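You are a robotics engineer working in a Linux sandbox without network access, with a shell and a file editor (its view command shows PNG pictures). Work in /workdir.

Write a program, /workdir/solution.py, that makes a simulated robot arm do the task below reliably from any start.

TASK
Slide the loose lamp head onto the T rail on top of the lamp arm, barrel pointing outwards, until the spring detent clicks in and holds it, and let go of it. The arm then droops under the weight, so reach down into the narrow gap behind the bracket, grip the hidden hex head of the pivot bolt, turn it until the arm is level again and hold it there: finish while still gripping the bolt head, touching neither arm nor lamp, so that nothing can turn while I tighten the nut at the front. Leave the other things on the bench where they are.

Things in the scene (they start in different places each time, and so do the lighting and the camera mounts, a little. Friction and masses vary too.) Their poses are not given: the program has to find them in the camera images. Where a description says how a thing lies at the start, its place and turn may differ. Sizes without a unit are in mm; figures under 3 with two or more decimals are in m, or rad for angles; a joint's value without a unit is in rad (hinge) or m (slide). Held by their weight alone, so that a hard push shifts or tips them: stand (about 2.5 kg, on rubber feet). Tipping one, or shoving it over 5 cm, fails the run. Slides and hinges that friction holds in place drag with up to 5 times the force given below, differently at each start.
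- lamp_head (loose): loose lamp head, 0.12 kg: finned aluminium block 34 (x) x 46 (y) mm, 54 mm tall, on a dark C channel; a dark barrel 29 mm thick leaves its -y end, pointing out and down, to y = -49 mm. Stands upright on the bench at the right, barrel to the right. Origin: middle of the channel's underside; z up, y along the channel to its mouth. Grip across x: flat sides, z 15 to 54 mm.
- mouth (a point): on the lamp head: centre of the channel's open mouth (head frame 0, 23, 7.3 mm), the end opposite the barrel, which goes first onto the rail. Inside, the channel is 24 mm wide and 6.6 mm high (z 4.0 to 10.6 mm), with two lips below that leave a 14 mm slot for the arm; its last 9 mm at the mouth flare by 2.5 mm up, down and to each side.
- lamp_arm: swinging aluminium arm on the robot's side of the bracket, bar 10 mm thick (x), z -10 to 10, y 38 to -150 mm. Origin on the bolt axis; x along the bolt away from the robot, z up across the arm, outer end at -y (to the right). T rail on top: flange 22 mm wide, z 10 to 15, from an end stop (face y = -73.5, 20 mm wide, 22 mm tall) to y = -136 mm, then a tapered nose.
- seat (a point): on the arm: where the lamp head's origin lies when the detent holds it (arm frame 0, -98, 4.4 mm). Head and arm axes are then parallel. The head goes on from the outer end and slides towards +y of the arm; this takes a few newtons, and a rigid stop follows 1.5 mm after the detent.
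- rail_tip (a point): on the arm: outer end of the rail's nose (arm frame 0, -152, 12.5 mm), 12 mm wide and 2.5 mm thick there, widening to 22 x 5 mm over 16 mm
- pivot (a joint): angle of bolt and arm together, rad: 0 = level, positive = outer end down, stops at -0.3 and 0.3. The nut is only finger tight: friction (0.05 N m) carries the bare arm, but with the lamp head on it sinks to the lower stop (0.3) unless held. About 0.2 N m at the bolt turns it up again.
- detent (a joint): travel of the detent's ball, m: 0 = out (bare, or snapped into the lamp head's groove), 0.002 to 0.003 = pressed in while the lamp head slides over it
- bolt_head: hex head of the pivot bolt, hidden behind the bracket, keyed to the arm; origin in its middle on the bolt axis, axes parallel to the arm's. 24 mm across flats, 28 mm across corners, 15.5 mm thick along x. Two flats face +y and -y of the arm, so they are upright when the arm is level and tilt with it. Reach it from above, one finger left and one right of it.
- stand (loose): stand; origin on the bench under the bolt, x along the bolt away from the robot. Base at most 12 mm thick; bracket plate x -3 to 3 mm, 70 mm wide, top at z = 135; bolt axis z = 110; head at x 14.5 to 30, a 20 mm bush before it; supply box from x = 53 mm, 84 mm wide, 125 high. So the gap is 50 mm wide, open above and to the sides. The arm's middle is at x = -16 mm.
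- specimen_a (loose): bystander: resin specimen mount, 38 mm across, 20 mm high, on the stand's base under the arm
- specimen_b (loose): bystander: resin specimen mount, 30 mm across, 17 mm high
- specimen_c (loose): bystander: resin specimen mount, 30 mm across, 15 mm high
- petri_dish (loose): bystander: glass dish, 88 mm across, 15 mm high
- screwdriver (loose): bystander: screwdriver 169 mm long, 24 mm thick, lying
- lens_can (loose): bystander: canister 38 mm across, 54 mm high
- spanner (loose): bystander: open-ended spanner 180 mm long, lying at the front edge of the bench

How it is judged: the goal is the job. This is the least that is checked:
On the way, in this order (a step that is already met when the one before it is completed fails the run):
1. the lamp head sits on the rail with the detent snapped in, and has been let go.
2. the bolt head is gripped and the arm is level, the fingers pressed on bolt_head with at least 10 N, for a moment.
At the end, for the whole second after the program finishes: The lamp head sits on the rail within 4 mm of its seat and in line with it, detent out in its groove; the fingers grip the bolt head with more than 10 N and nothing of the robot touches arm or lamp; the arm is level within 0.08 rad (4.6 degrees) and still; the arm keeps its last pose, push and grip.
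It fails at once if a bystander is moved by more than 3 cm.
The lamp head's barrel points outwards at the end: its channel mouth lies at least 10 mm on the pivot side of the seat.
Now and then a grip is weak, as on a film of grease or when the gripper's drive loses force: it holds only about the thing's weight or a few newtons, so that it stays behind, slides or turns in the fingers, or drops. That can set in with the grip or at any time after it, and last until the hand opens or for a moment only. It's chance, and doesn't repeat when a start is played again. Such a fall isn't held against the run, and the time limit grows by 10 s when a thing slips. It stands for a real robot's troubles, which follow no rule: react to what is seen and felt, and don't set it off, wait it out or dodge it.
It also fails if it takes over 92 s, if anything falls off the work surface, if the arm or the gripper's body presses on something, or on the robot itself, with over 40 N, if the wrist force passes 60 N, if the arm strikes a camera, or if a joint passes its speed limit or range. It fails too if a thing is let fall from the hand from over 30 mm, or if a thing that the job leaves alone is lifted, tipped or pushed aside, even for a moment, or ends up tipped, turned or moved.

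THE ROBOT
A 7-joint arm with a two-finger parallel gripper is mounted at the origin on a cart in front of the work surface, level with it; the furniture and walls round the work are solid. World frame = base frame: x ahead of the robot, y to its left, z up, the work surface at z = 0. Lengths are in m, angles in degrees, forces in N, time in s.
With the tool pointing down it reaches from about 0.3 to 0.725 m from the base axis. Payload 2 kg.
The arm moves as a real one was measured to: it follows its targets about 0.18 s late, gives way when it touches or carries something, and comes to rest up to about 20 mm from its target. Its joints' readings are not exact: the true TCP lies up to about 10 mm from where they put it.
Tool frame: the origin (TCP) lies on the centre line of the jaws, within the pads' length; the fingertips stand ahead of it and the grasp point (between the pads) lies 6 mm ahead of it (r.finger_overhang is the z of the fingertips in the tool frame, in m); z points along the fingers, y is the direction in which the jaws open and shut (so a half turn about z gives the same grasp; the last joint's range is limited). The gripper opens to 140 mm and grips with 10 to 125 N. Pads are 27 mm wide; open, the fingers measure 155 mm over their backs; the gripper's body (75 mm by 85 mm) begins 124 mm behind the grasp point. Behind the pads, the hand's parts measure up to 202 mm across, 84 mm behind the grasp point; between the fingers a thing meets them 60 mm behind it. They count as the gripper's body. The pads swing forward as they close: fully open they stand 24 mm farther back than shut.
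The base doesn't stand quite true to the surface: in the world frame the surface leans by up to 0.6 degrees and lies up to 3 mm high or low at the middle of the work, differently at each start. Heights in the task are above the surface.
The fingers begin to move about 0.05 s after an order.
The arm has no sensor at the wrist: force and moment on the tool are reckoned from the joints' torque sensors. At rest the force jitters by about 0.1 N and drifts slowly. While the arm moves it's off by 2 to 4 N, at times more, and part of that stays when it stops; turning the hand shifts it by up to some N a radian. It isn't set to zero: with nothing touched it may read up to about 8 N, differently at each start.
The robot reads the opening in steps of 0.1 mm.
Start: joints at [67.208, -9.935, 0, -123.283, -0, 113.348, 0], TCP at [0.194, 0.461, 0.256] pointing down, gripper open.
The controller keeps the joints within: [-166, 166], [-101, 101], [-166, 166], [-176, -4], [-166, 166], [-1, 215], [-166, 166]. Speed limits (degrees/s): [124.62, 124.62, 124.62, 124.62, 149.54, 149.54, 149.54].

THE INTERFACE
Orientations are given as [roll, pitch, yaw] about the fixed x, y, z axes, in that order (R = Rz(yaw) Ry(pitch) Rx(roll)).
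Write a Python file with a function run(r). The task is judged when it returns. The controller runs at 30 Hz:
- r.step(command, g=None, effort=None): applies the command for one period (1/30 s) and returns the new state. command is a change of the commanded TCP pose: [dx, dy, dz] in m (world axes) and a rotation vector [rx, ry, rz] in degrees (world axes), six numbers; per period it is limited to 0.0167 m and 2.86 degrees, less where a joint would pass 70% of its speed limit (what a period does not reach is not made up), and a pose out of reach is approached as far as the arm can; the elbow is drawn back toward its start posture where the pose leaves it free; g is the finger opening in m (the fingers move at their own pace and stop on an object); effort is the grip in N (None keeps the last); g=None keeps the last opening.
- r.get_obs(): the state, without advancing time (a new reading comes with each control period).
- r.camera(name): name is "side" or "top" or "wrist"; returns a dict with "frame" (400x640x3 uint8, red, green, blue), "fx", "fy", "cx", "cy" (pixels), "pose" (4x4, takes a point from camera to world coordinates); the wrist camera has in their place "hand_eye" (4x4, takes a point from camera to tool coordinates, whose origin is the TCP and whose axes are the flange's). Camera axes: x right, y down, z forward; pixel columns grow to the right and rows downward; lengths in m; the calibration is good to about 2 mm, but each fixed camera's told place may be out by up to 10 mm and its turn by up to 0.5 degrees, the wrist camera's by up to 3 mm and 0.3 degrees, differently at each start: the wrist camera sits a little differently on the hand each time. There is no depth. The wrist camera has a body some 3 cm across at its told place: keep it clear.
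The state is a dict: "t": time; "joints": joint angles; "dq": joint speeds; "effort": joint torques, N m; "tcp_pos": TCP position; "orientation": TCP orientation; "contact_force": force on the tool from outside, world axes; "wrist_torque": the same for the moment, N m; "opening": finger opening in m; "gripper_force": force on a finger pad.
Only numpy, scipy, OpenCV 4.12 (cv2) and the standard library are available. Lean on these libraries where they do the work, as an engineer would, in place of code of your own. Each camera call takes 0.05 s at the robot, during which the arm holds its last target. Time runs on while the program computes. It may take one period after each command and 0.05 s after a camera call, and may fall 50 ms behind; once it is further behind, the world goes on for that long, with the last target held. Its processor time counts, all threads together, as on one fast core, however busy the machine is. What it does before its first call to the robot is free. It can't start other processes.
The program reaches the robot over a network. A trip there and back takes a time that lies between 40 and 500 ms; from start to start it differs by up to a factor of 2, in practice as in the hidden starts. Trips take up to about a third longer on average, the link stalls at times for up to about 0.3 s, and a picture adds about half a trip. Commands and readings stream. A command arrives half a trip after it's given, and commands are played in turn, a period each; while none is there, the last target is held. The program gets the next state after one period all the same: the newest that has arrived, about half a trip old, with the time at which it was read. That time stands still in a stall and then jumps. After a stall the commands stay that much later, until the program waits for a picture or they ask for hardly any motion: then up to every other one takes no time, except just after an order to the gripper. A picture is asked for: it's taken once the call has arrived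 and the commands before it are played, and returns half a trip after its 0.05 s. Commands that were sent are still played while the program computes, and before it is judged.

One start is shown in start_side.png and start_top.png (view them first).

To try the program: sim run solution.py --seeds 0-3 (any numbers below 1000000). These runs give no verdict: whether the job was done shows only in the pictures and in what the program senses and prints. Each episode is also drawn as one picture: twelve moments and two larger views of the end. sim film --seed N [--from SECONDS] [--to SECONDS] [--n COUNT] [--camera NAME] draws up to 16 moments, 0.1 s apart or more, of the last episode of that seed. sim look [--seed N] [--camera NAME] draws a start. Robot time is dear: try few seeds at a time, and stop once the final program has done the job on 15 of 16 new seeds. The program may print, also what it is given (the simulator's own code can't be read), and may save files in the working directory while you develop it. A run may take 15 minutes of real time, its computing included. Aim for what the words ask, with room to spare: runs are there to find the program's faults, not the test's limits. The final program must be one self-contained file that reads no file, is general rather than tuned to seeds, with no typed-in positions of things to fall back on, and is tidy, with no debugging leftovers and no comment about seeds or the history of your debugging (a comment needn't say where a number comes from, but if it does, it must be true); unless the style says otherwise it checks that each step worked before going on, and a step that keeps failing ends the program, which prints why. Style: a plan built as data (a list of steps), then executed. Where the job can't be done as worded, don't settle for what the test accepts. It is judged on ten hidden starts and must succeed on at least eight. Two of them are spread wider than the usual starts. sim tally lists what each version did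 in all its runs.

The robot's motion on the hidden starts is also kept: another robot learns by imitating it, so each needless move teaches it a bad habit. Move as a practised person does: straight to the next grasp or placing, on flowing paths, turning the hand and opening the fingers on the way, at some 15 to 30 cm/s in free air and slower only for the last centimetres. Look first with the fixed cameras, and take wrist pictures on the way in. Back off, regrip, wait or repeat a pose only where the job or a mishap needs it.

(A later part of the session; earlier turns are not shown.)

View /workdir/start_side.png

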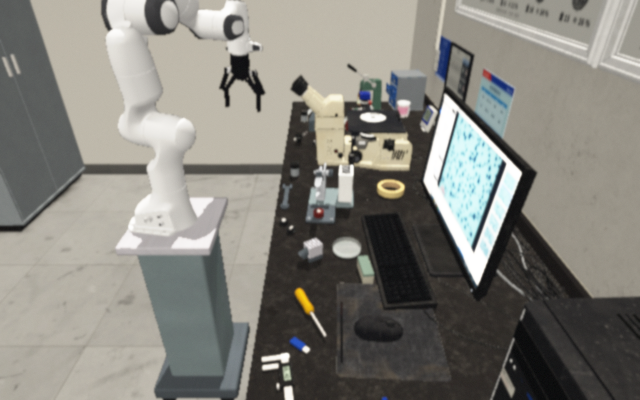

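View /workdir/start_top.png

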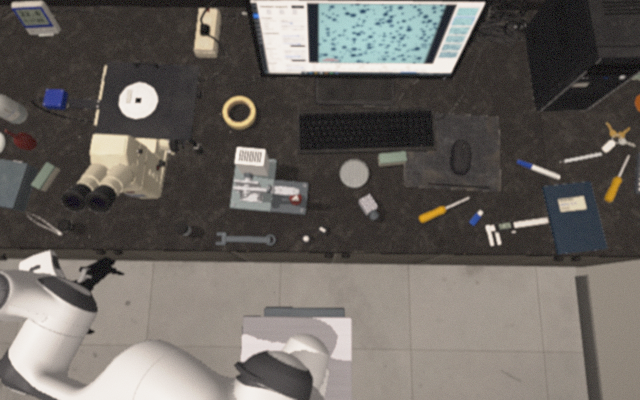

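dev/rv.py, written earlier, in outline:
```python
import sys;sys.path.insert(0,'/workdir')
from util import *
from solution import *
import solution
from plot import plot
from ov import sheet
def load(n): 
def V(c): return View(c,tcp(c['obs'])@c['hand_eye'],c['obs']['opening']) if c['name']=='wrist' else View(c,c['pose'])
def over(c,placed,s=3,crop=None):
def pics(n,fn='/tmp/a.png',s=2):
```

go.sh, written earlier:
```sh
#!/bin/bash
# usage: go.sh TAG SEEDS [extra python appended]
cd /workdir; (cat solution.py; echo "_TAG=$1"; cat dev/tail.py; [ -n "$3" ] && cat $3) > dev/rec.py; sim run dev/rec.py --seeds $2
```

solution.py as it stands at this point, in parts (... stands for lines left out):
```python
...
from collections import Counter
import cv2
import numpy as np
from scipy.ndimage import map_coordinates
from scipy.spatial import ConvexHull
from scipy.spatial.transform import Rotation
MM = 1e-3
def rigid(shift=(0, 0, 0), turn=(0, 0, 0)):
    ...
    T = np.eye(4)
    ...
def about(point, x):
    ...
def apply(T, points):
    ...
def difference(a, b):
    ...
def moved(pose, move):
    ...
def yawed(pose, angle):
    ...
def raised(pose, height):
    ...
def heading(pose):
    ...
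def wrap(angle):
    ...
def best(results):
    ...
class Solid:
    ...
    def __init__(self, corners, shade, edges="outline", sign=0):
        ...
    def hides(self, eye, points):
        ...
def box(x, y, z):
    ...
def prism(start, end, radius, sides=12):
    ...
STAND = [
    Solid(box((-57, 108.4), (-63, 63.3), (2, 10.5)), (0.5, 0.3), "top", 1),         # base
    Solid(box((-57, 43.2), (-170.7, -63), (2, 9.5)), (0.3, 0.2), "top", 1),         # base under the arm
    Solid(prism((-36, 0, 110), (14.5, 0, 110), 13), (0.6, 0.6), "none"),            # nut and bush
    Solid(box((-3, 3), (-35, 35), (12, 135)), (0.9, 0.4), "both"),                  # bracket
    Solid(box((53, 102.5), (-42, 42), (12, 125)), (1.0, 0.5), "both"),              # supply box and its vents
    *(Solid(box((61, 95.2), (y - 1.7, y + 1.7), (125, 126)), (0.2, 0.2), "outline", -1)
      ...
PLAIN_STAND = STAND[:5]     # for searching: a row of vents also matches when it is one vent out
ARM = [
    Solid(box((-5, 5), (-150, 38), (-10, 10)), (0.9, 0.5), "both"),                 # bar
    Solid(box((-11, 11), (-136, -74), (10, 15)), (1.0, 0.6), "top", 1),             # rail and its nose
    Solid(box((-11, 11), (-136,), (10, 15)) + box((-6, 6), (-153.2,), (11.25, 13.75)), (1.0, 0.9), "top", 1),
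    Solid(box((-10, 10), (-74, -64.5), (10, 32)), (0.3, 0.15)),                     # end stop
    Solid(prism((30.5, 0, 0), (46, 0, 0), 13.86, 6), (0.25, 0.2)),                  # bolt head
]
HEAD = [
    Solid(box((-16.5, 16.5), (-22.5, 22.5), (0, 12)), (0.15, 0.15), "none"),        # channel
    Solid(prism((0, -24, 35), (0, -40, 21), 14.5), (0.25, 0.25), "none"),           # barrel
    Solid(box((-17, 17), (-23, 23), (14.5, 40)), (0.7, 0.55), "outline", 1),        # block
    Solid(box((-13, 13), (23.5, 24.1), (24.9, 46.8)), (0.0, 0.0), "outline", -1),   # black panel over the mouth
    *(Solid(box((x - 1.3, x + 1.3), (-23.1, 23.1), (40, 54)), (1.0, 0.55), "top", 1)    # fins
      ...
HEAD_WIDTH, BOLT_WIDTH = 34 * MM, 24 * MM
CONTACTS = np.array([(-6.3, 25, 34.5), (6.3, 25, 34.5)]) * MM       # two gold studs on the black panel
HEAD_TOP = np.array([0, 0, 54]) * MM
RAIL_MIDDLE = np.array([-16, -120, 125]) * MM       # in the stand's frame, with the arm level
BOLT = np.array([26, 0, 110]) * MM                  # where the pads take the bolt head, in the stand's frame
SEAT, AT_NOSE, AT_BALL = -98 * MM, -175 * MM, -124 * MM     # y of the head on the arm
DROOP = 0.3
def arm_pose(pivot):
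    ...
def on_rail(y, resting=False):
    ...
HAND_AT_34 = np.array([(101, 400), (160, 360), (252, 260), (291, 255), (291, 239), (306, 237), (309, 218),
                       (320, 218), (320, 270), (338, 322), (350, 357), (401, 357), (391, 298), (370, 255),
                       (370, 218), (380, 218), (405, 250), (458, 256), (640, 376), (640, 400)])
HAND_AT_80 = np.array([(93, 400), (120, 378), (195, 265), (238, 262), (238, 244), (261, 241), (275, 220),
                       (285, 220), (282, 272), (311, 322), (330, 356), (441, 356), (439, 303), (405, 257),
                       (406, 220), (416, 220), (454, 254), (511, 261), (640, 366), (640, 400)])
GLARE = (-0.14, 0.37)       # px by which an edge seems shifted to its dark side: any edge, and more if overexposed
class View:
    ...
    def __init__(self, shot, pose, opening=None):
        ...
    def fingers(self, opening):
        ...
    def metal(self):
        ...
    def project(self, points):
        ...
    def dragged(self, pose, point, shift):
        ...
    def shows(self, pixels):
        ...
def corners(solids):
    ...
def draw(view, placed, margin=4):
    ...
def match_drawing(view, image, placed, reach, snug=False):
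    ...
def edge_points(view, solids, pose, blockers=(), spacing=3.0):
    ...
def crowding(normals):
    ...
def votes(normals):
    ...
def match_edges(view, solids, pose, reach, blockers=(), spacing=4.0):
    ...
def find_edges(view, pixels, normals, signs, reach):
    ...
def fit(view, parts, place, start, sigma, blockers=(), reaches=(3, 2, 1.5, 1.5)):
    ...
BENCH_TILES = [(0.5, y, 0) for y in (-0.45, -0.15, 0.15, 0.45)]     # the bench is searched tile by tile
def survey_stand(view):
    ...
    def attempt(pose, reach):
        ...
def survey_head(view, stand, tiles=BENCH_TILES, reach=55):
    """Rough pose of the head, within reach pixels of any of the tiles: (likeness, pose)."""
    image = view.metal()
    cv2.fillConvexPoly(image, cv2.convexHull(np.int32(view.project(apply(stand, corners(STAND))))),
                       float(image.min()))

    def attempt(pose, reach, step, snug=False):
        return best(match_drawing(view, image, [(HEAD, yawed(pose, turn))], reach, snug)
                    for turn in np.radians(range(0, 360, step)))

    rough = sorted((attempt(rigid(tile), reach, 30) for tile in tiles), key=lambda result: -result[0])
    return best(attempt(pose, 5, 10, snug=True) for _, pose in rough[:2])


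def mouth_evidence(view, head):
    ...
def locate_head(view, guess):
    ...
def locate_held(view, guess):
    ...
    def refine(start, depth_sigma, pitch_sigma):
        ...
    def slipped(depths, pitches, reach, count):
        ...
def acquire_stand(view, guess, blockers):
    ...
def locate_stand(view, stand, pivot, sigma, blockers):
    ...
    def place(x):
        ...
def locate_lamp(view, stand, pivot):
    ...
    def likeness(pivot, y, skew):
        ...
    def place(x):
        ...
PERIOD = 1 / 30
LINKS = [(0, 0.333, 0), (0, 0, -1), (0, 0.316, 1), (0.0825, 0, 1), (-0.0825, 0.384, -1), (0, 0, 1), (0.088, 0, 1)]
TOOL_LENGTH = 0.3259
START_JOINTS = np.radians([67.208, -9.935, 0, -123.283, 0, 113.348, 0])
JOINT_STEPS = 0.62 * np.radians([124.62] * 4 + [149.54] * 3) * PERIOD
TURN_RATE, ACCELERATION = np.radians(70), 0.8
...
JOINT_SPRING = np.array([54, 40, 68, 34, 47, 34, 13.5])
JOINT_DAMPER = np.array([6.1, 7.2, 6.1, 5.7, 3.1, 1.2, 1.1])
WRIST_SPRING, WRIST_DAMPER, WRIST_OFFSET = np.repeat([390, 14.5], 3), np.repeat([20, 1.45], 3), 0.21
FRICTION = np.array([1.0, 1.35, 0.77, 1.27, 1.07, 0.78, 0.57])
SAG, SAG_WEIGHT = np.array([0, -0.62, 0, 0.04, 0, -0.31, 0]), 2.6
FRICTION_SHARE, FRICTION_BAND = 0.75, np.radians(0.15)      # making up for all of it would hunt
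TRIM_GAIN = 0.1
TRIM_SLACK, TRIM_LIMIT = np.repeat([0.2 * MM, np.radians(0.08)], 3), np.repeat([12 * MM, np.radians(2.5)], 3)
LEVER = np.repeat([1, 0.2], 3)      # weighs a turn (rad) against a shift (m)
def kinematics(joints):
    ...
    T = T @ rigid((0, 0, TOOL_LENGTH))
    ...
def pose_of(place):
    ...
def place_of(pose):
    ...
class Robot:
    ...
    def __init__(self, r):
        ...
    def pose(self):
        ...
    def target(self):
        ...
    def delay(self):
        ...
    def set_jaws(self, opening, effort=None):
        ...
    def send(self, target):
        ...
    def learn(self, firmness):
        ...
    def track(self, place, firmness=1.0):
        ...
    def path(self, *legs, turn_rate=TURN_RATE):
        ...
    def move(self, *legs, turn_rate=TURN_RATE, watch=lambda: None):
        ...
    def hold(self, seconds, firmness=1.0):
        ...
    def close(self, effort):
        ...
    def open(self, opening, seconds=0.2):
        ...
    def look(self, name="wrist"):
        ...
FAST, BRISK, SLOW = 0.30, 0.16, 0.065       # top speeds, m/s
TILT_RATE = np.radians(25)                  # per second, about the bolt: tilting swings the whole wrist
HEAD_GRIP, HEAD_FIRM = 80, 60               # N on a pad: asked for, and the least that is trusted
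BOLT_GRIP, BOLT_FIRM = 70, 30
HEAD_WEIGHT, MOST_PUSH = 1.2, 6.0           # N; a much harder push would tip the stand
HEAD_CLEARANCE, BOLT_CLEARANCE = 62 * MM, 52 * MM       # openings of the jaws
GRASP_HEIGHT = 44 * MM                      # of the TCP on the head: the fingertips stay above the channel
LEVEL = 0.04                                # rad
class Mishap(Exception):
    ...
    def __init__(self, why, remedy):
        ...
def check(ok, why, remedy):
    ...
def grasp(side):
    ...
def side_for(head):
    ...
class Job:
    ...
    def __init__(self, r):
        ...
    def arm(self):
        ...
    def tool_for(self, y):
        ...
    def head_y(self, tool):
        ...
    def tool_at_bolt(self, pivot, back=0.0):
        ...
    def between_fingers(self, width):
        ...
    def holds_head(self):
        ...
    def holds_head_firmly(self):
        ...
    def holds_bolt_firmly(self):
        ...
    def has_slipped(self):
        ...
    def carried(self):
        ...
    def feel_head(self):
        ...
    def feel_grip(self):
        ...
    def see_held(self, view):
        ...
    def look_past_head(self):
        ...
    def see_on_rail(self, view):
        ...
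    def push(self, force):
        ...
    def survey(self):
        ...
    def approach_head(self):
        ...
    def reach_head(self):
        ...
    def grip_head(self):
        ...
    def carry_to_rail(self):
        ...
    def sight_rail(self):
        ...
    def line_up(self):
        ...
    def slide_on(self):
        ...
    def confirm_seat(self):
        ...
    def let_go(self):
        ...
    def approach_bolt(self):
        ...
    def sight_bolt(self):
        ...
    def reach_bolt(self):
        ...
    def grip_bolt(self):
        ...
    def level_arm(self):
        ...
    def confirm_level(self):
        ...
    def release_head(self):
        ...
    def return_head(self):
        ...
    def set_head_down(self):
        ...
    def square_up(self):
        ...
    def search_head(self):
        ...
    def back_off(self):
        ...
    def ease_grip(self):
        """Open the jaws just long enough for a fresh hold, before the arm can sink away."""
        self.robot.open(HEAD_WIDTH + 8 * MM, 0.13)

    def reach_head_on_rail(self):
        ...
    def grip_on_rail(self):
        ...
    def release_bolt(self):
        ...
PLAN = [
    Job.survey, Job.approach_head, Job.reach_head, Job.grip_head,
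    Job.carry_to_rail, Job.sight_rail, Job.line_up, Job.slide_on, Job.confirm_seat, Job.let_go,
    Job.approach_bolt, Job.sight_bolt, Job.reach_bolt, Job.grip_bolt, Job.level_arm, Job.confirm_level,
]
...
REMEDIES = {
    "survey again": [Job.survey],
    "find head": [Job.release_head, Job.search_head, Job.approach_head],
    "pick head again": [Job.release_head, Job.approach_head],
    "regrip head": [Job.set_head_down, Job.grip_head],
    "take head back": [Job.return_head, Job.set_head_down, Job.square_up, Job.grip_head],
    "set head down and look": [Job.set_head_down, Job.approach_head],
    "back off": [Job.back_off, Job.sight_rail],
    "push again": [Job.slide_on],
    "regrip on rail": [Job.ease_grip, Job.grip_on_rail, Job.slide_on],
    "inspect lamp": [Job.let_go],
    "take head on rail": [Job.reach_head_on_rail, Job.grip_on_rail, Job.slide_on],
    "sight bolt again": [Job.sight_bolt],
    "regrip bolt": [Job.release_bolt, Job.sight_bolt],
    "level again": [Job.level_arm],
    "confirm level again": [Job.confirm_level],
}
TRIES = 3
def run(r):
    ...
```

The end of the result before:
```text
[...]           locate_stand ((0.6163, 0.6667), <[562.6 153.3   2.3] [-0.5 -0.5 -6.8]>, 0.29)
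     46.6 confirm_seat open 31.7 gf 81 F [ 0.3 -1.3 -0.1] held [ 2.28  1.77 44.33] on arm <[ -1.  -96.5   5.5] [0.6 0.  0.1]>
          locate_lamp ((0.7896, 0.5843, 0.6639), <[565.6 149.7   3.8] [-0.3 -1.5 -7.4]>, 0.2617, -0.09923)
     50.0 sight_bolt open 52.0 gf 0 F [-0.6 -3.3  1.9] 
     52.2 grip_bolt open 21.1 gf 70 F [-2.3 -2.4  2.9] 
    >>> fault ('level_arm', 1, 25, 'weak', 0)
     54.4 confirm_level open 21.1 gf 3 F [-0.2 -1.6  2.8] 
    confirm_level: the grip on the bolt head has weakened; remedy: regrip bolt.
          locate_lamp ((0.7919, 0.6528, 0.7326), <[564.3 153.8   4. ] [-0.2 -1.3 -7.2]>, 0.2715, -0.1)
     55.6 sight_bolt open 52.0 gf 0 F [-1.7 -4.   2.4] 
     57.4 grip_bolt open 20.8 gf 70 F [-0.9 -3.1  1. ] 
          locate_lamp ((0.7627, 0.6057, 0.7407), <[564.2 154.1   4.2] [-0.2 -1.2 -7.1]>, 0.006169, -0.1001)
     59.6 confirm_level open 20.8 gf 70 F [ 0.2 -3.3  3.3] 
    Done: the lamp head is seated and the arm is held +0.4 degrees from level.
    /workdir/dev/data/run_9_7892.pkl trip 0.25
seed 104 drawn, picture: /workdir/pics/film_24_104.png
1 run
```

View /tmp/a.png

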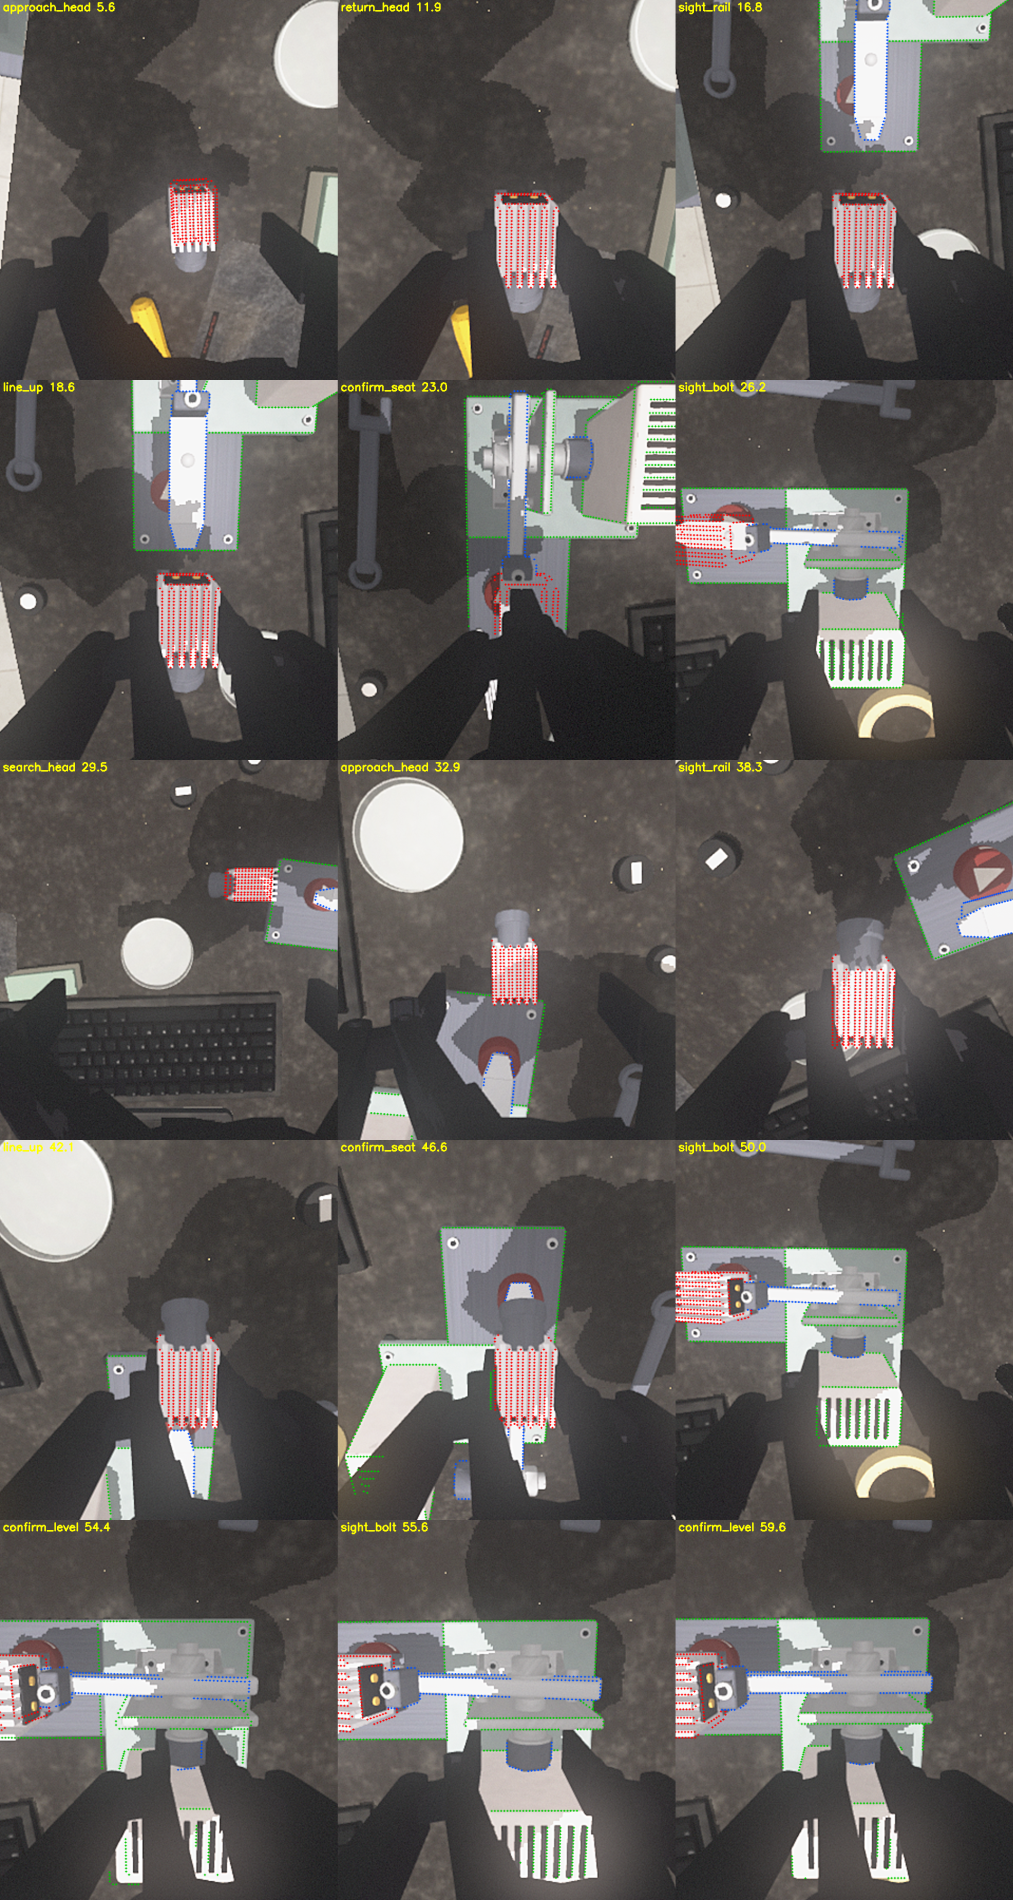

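```bash
cd /workdir && (cat dev/f1.py; cat <<'E'
FAULTS=[('slide_on',1,60,'weak',0)]
_sent=Robot.send
def _s2(self,t):
    global SEAT,MOST_PUSH
    _sent(self,t)
_oldW={f.__name__:f for f in PLAN}
def _short(f,seats):
    def g(j):
        global SEAT,MOST_PUSH
        n=sum(e[0]==f.__name__ for e in _EV)
        if n<len(seats) and seats[n]: SEAT=seats[n];MOST_PUSH=MOST_PUSH
        try: return f(j)
        finally: SEAT=-.098
    g.__name__=f.__name__;return g
_N={_oldW['slide_on']:_short(_oldW['slide_on'],[-.122,-.113]),_oldW['confirm_seat']:_short(_oldW['confirm_seat'],[0,-.118])}
PLAN=[_N.get(f,f) for f in PLAN];REMEDIES={k:[_N.get(f,f) for f in v] for k,v in REMEDIES.items()}
E
) > dev/fx.py; dev/go.sh 10 101 dev/fx.py | cut -c1-170; python3 - <<'E'
import sys;sys.path.insert(0,'/workdir/dev')
from rv import *
pics('10_')
E
```

View /tmp/a.png

```text
seed 101: ran (55.78 s, 3.32 s of it while the program computed)
  peaks (forces smoothed over 0.04 s; joint_speed as a share of its limit): {'wrist_N': 8.88, 'joint_speed': 0.62}
  printed:
          survey_stand (0.9181, <[516.  164.4  -0. ] [0. 0. 2.]>)
          survey_head (0.9769, <[ 492.5 -408.8   -0. ] [ 0.  0. 70.]>)
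          locate_head (0.6256, <[ 495.5 -412.1    2.4] [-0.2 -0.1 66. ]>)
      8.0 grip_head open 32.0 gf 81 F [ 8.1 -6.5 -2.5] held [-0.02 -0.   41.78] on arm <[ -26.9 -571.  -110. ] [-0.  -0.5 64.6]>
          locate_held (0.5983, <[508.2 -50.  145.3] [-1.5  0.7  2. ]>)
          acquire_stand (<[525.3 158.1  -2.2] [-1.2 -1.6  1.3]>, 0)
          locate_stand ((0.7906, 0.8152), <[525.4 158.1  -2.2] [-1.  -1.9  1.3]>, -0.01564)
     11.3 sight_rail open 32.0 gf 81 F [  7.2 -11.5  -3.3] held [ 0.19  0.65 40.11] on arm <[  -0.9 -210.8   31. ] [0.4 2.6 0.8]>
          locate_held (0.6138, <[507.1 -29.8 119.1] [-1.7 -1.3  1. ]>)
          locate_stand ((0.7916, 0.7519), <[525.6 159.9  -1.8] [-1.  -2.   1.4]>, -0.01745)
     12.9 line_up open 32.0 gf 81 F [  7.2 -10.7  -1.8] held [-0.2   1.04 39.57] on arm <[  -2.8 -191.4    4.9] [ 0.3  0.7 -0.3]>
    >>> fault ('slide_on', 1, 60, 'weak', 0)
          locate_held (0.5707, <[508.2  41.4 117.9] [-1.8 -2.   1.2]>)
          locate_stand ((0.8162, 0.806), <[526.6 158.6   0.2] [-1.2 -2.   0.9]>, 0.00119)
     16.6 confirm_seat open 32.0 gf 3 F [  8.  -11.1  -2.4] held [-0.17  1.1  39.47] on arm <[  -0.2 -119.3    6. ] [-0.7 -0.1  0.3]>
    confirm_seat: the lamp head has stopped short of its seat; remedy: regrip on rail.
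          locate_held (0.7155, <[509.2  37.5  94.1] [ 7.5 -1.8  1.5]>)
          locate_stand ((0.7746, 0.6501), <[526.  160.2   0.5] [-1.1 -2.1  1.1]>, 0.1253)
          locate_stand ((0.8307, 0.7767), <[526.1 160.2   0.2] [-1.2 -2.   1. ]>, 0.1833)
     18.1 grip_on_rail open 30.1 gf 80 F [  7.5 -11.   -1. ] held [ 2.62  1.17 62.84] on arm <[   0.3 -125.7    4.8] [-1.8  0.1  0.4]>
          locate_held (0.6968, <[508.3  57.1  97.3] [ 9.9 -1.9  0.9]>)
          locate_stand ((0.8119, 0.7731), <[526.3 158.3   0.4] [-1.3 -2.   0.7]>, 0.1841)
     20.7 confirm_seat open 30.1 gf 80 F [ 7.5 -9.6 -3. ] held [ 2.56  1.23 62.99] on arm <[   0.  -104.     4.4] [ 0.6  0.  -0.1]>
          locate_lamp ((0.9037, 0.7959, 0.1552), <[528.1 161.1   1.4] [-0.8 -2.4  0.9]>, 0.2994, -0.1431)
     24.0 sight_bolt open 52.0 gf 0 F [ 7.1 -5.7 -1. ] 
    sight_bolt: the lamp head is not on the rail; remedy: find head.
          survey_head (0.7709, <[511.2 -44.4   0. ] [ 0.  0. -0.]>)
     27.5 search_head open 139.9 gf 0 F [ 6.6 -5.8 -2.2] 
    search_head: the lamp head is not seen standing on the bench; remedy: find head.
          survey_head (0.7974, <[510.4 -50.4  -0. ] [  0.   0. 180.]>)
     29.5 search_head open 139.9 gf 0 F [ 5.6 -5.8 -1.4] 
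          locate_head (0.6154, <[511.6 -37.6   1.7] [-0.2 -0.1  1.2]>)
     34.6 grip_head open 31.7 gf 81 F [ 1.3 -5.8 -1.9] held [-1.43 -0.   43.6 ] on arm <[  -3.6 -222.5  -48.1] [-16.5   2.4   0.2]>
          locate_held (0.8388, <[523.2 -60.5  83. ] [   7.8  -17.7 -112.6]>)
          acquire_stand (<[526.3 164.5   1.2] [-0.5 -1.9  1.7]>, 0.3)
          locate_stand ((0.6362, 0.5319), <[525.6 164.4   1.4] [-0.7 -1.8  1.5]>, 0.2933)
     38.2 sight_rail open 31.7 gf 81 F [ 9.4 -7.8 -0.9] held [ 0.66  0.51 43.22] on arm <[  10.3 -225.2   35.5] [  -4.4  -32.5 -110.7]>
          locate_held (0.7596, <[511.2 -33.3  60.2] [15.9 -1.6  1.5]>)
          locate_stand ((0.7993, 0.3548), <[522.8 161.2  -0.5] [-1.2 -1.7  1.4]>, 0.2986)
     41.9 line_up open 31.7 gf 81 F [ 1.6 -5.6 -1.1] held [ 0.57  0.5  42.48] on arm <[   1.6 -202.2    7. ] [-0.1 -0.1 -0.1]>
          locate_held (0.704, <[506.9  69.6  87.7] [16.  -1.7  1.5]>)
          locate_stand ((0.7709, 0.6111), <[523.5 162.5  -0.2] [-0.9 -1.5  1.3]>, 0.2909)
     46.4 confirm_seat open 31.7 gf 81 F [ 0.1 -4.8 -2.2] held [ 0.51  0.55 42.78] on arm <[ -0.5 -96.6   4.8] [ 0.3 -0.5  0. ]>
          locate_lamp ((0.8755, 0.6773, 0.5735), <[528.6 159.6   1.2] [-0.9 -2.5  0.7]>, 0.2552, -0.09948)
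     49.7 sight_bolt open 52.0 gf 0 F [ 6.8 -5.5 -0.5] 
     51.9 grip_bolt open 21.1 gf 69 F [ 5.3 -5.1  0.9] 
          locate_lamp ((0.782, 0.6312, 0.676), <[526.8 163.5   1.2] [-0.8 -2.2  1.1]>, 0.01987, -0.1005)
     54.0 confirm_level open 21.1 gf 69 F [ 7.5 -4.1 -0.1] 
    Done: the lamp head is seated and the arm is held +1.1 degrees from level.
    /workdir/dev/data/run_10_9229.pkl trip 0.26
seed 101 drawn, picture: /workdir/pics/film_25_101.png
1 run
```

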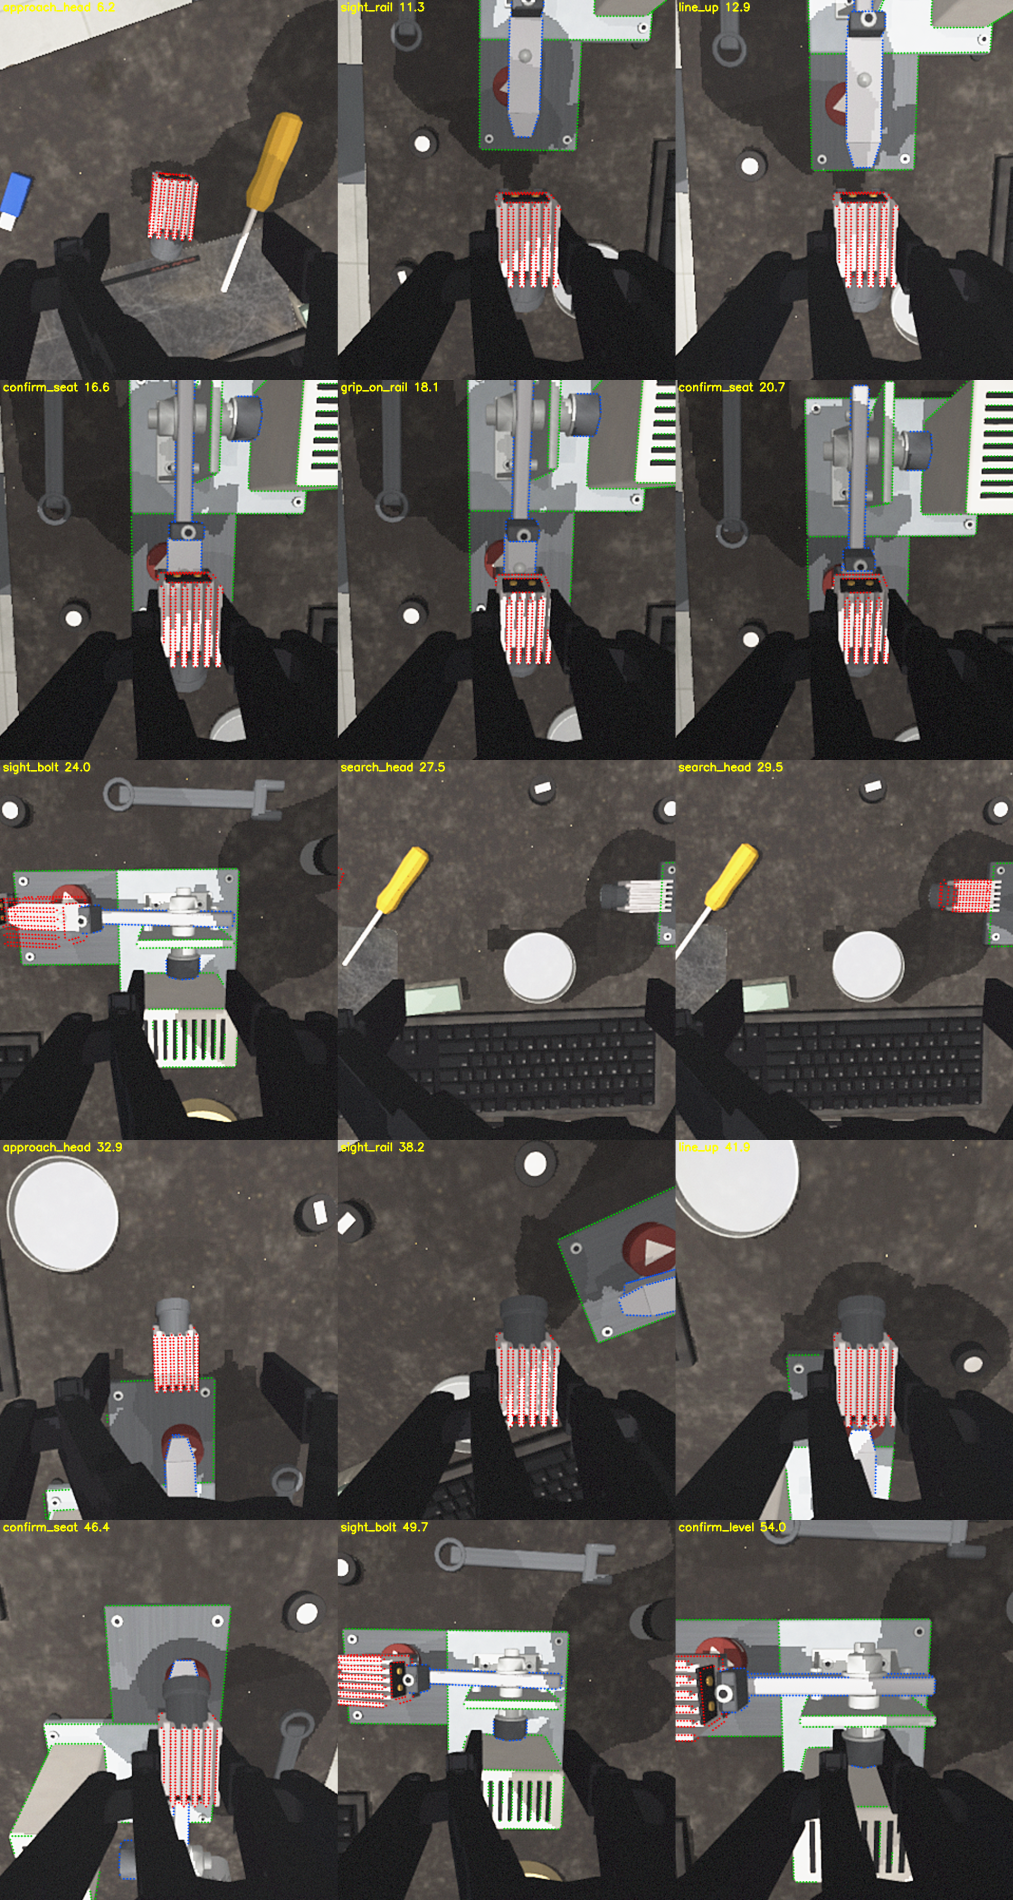

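```bash
cd /workdir && cat dev/t5.py | head -30; cat > /tmp/s.py <<'E'
import sys;sys.path.insert(0,'/workdir/dev')
from rv import *
for tag in ['4_','5_','6_','9_','10_']:
    L,P,E=load(tag)
    for c in P:
        if c['step']!='search_head':continue
        j=c['pre'];v=V(c)
        middle=np.append((j['head'][:2,3]+apply(j['stand'],RAIL_MIDDLE)[:2])/2,0)
        tiles=[middle+(x,y,0) for x in (-.07,.07) for y in (-.21,-.07,.07,.21)]
        s,h=survey_head(v,j['stand'],tiles,60);print(tag,'%.3f'%s,(h[:2,3]*1e3).round(),round(np.degrees(heading(h))))
E
python3 /tmp/s.py; python3 - <<'E'
exec(open('/workdir/dev/ed.py').read())
rep('''    cv2.fillConvexPoly(image, cv2.convexHull(np.int32(view.project(apply(stand, corners(STAND))))),
                       float(image.min()))
''','''    bright = [corners(STAND[:1] + STAND[2:]), *(apply(arm_pose(pivot), corners(ARM)) for pivot in (-0.1, DROOP))]
    for points in bright:       # blot out the stand, but for the low end of its base
        cv2.fillConvexPoly(image, cv2.convexHull(np.int32(view.project(apply(stand, points)))), float(image.min()))
''')
rep("HEAD_WIDTH + 8 * MM, 0.13)","HEAD_WIDTH + 8 * MM, 0.1)")
save()
E
echo; python3 /tmp/s.py; python3 dev/t5.py | tail -52
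```

```text
from rv import *
import time
c0=pickle.load(open('data/s0.pkl','rb'))['top']
for s in range(3,51):
    c=dict(c0);c['frame']=cv2.imread(f'data/top_{s}.png')[...,::-1].copy();t0=time.process_time();v=View(c,c['pose'])
    a,S=survey_stand(v);b,H=survey_head(v,S);t0=time.process_time()-t0
    c['frame']=cv2.fillConvexPoly(c['frame'].copy(),cv2.convexHull(np.int32(v.project(apply(H,corners(HEAD)*1.3)))),(55,52,50));b2,H2=survey_head(View(c,c['pose']),S)
    print(s,round(a,2),round(b,2),np.degrees(heading(H)).round(),round(b2,2),H2[:2,3].round(2),round(t0,2),end=' | ' if s%3 else '\n')
4_ 0.795 [ 490. -274.] 80
4_ 0.798 [ 485. -272.] -20
4_ 0.801 [ 490. -275.] 80
5_ 0.852 [ 516. -272.] 0
5_ 0.756 [521. -96.] -40
5_ 0.755 [522. -95.] -40
6_ 0.766 [534.  -7.] -10
6_ 0.735 [534.  -7.] -10
6_ 0.746 [534.  -6.] -10
9_ 0.875 [516. -51.] 180
10_ 0.770 [511. -44.] 0
10_ 0.797 [510. -50.] 180

4_ 0.795 [ 490. -274.] 80
4_ 0.798 [ 485. -272.] -20
4_ 0.801 [ 490. -275.] 80
5_ 0.852 [ 516. -272.] 0
5_ 0.756 [521. -96.] -40
5_ 0.755 [522. -95.] -40
6_ 0.829 [534.  -3.] 180
6_ 0.825 [534.  -2.] 170
6_ 0.822 [534.  -2.] 180
9_ 0.857 [517. -47.] 0
10_ 0.920 [511. -39.] 180
10_ 0.920 [511. -42.] 180
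Traceback (most recent call last):
  File "/workdir/dev/t5.py", line 3, in <module>
    c0=pickle.load(open('data/s0.pkl','rb'))['top']
                   ~~~~^^^^^^^^^^^^^^^^^^^^
FileNotFoundError: [Errno 2] No such file or directory: 'data/s0.pkl'
```

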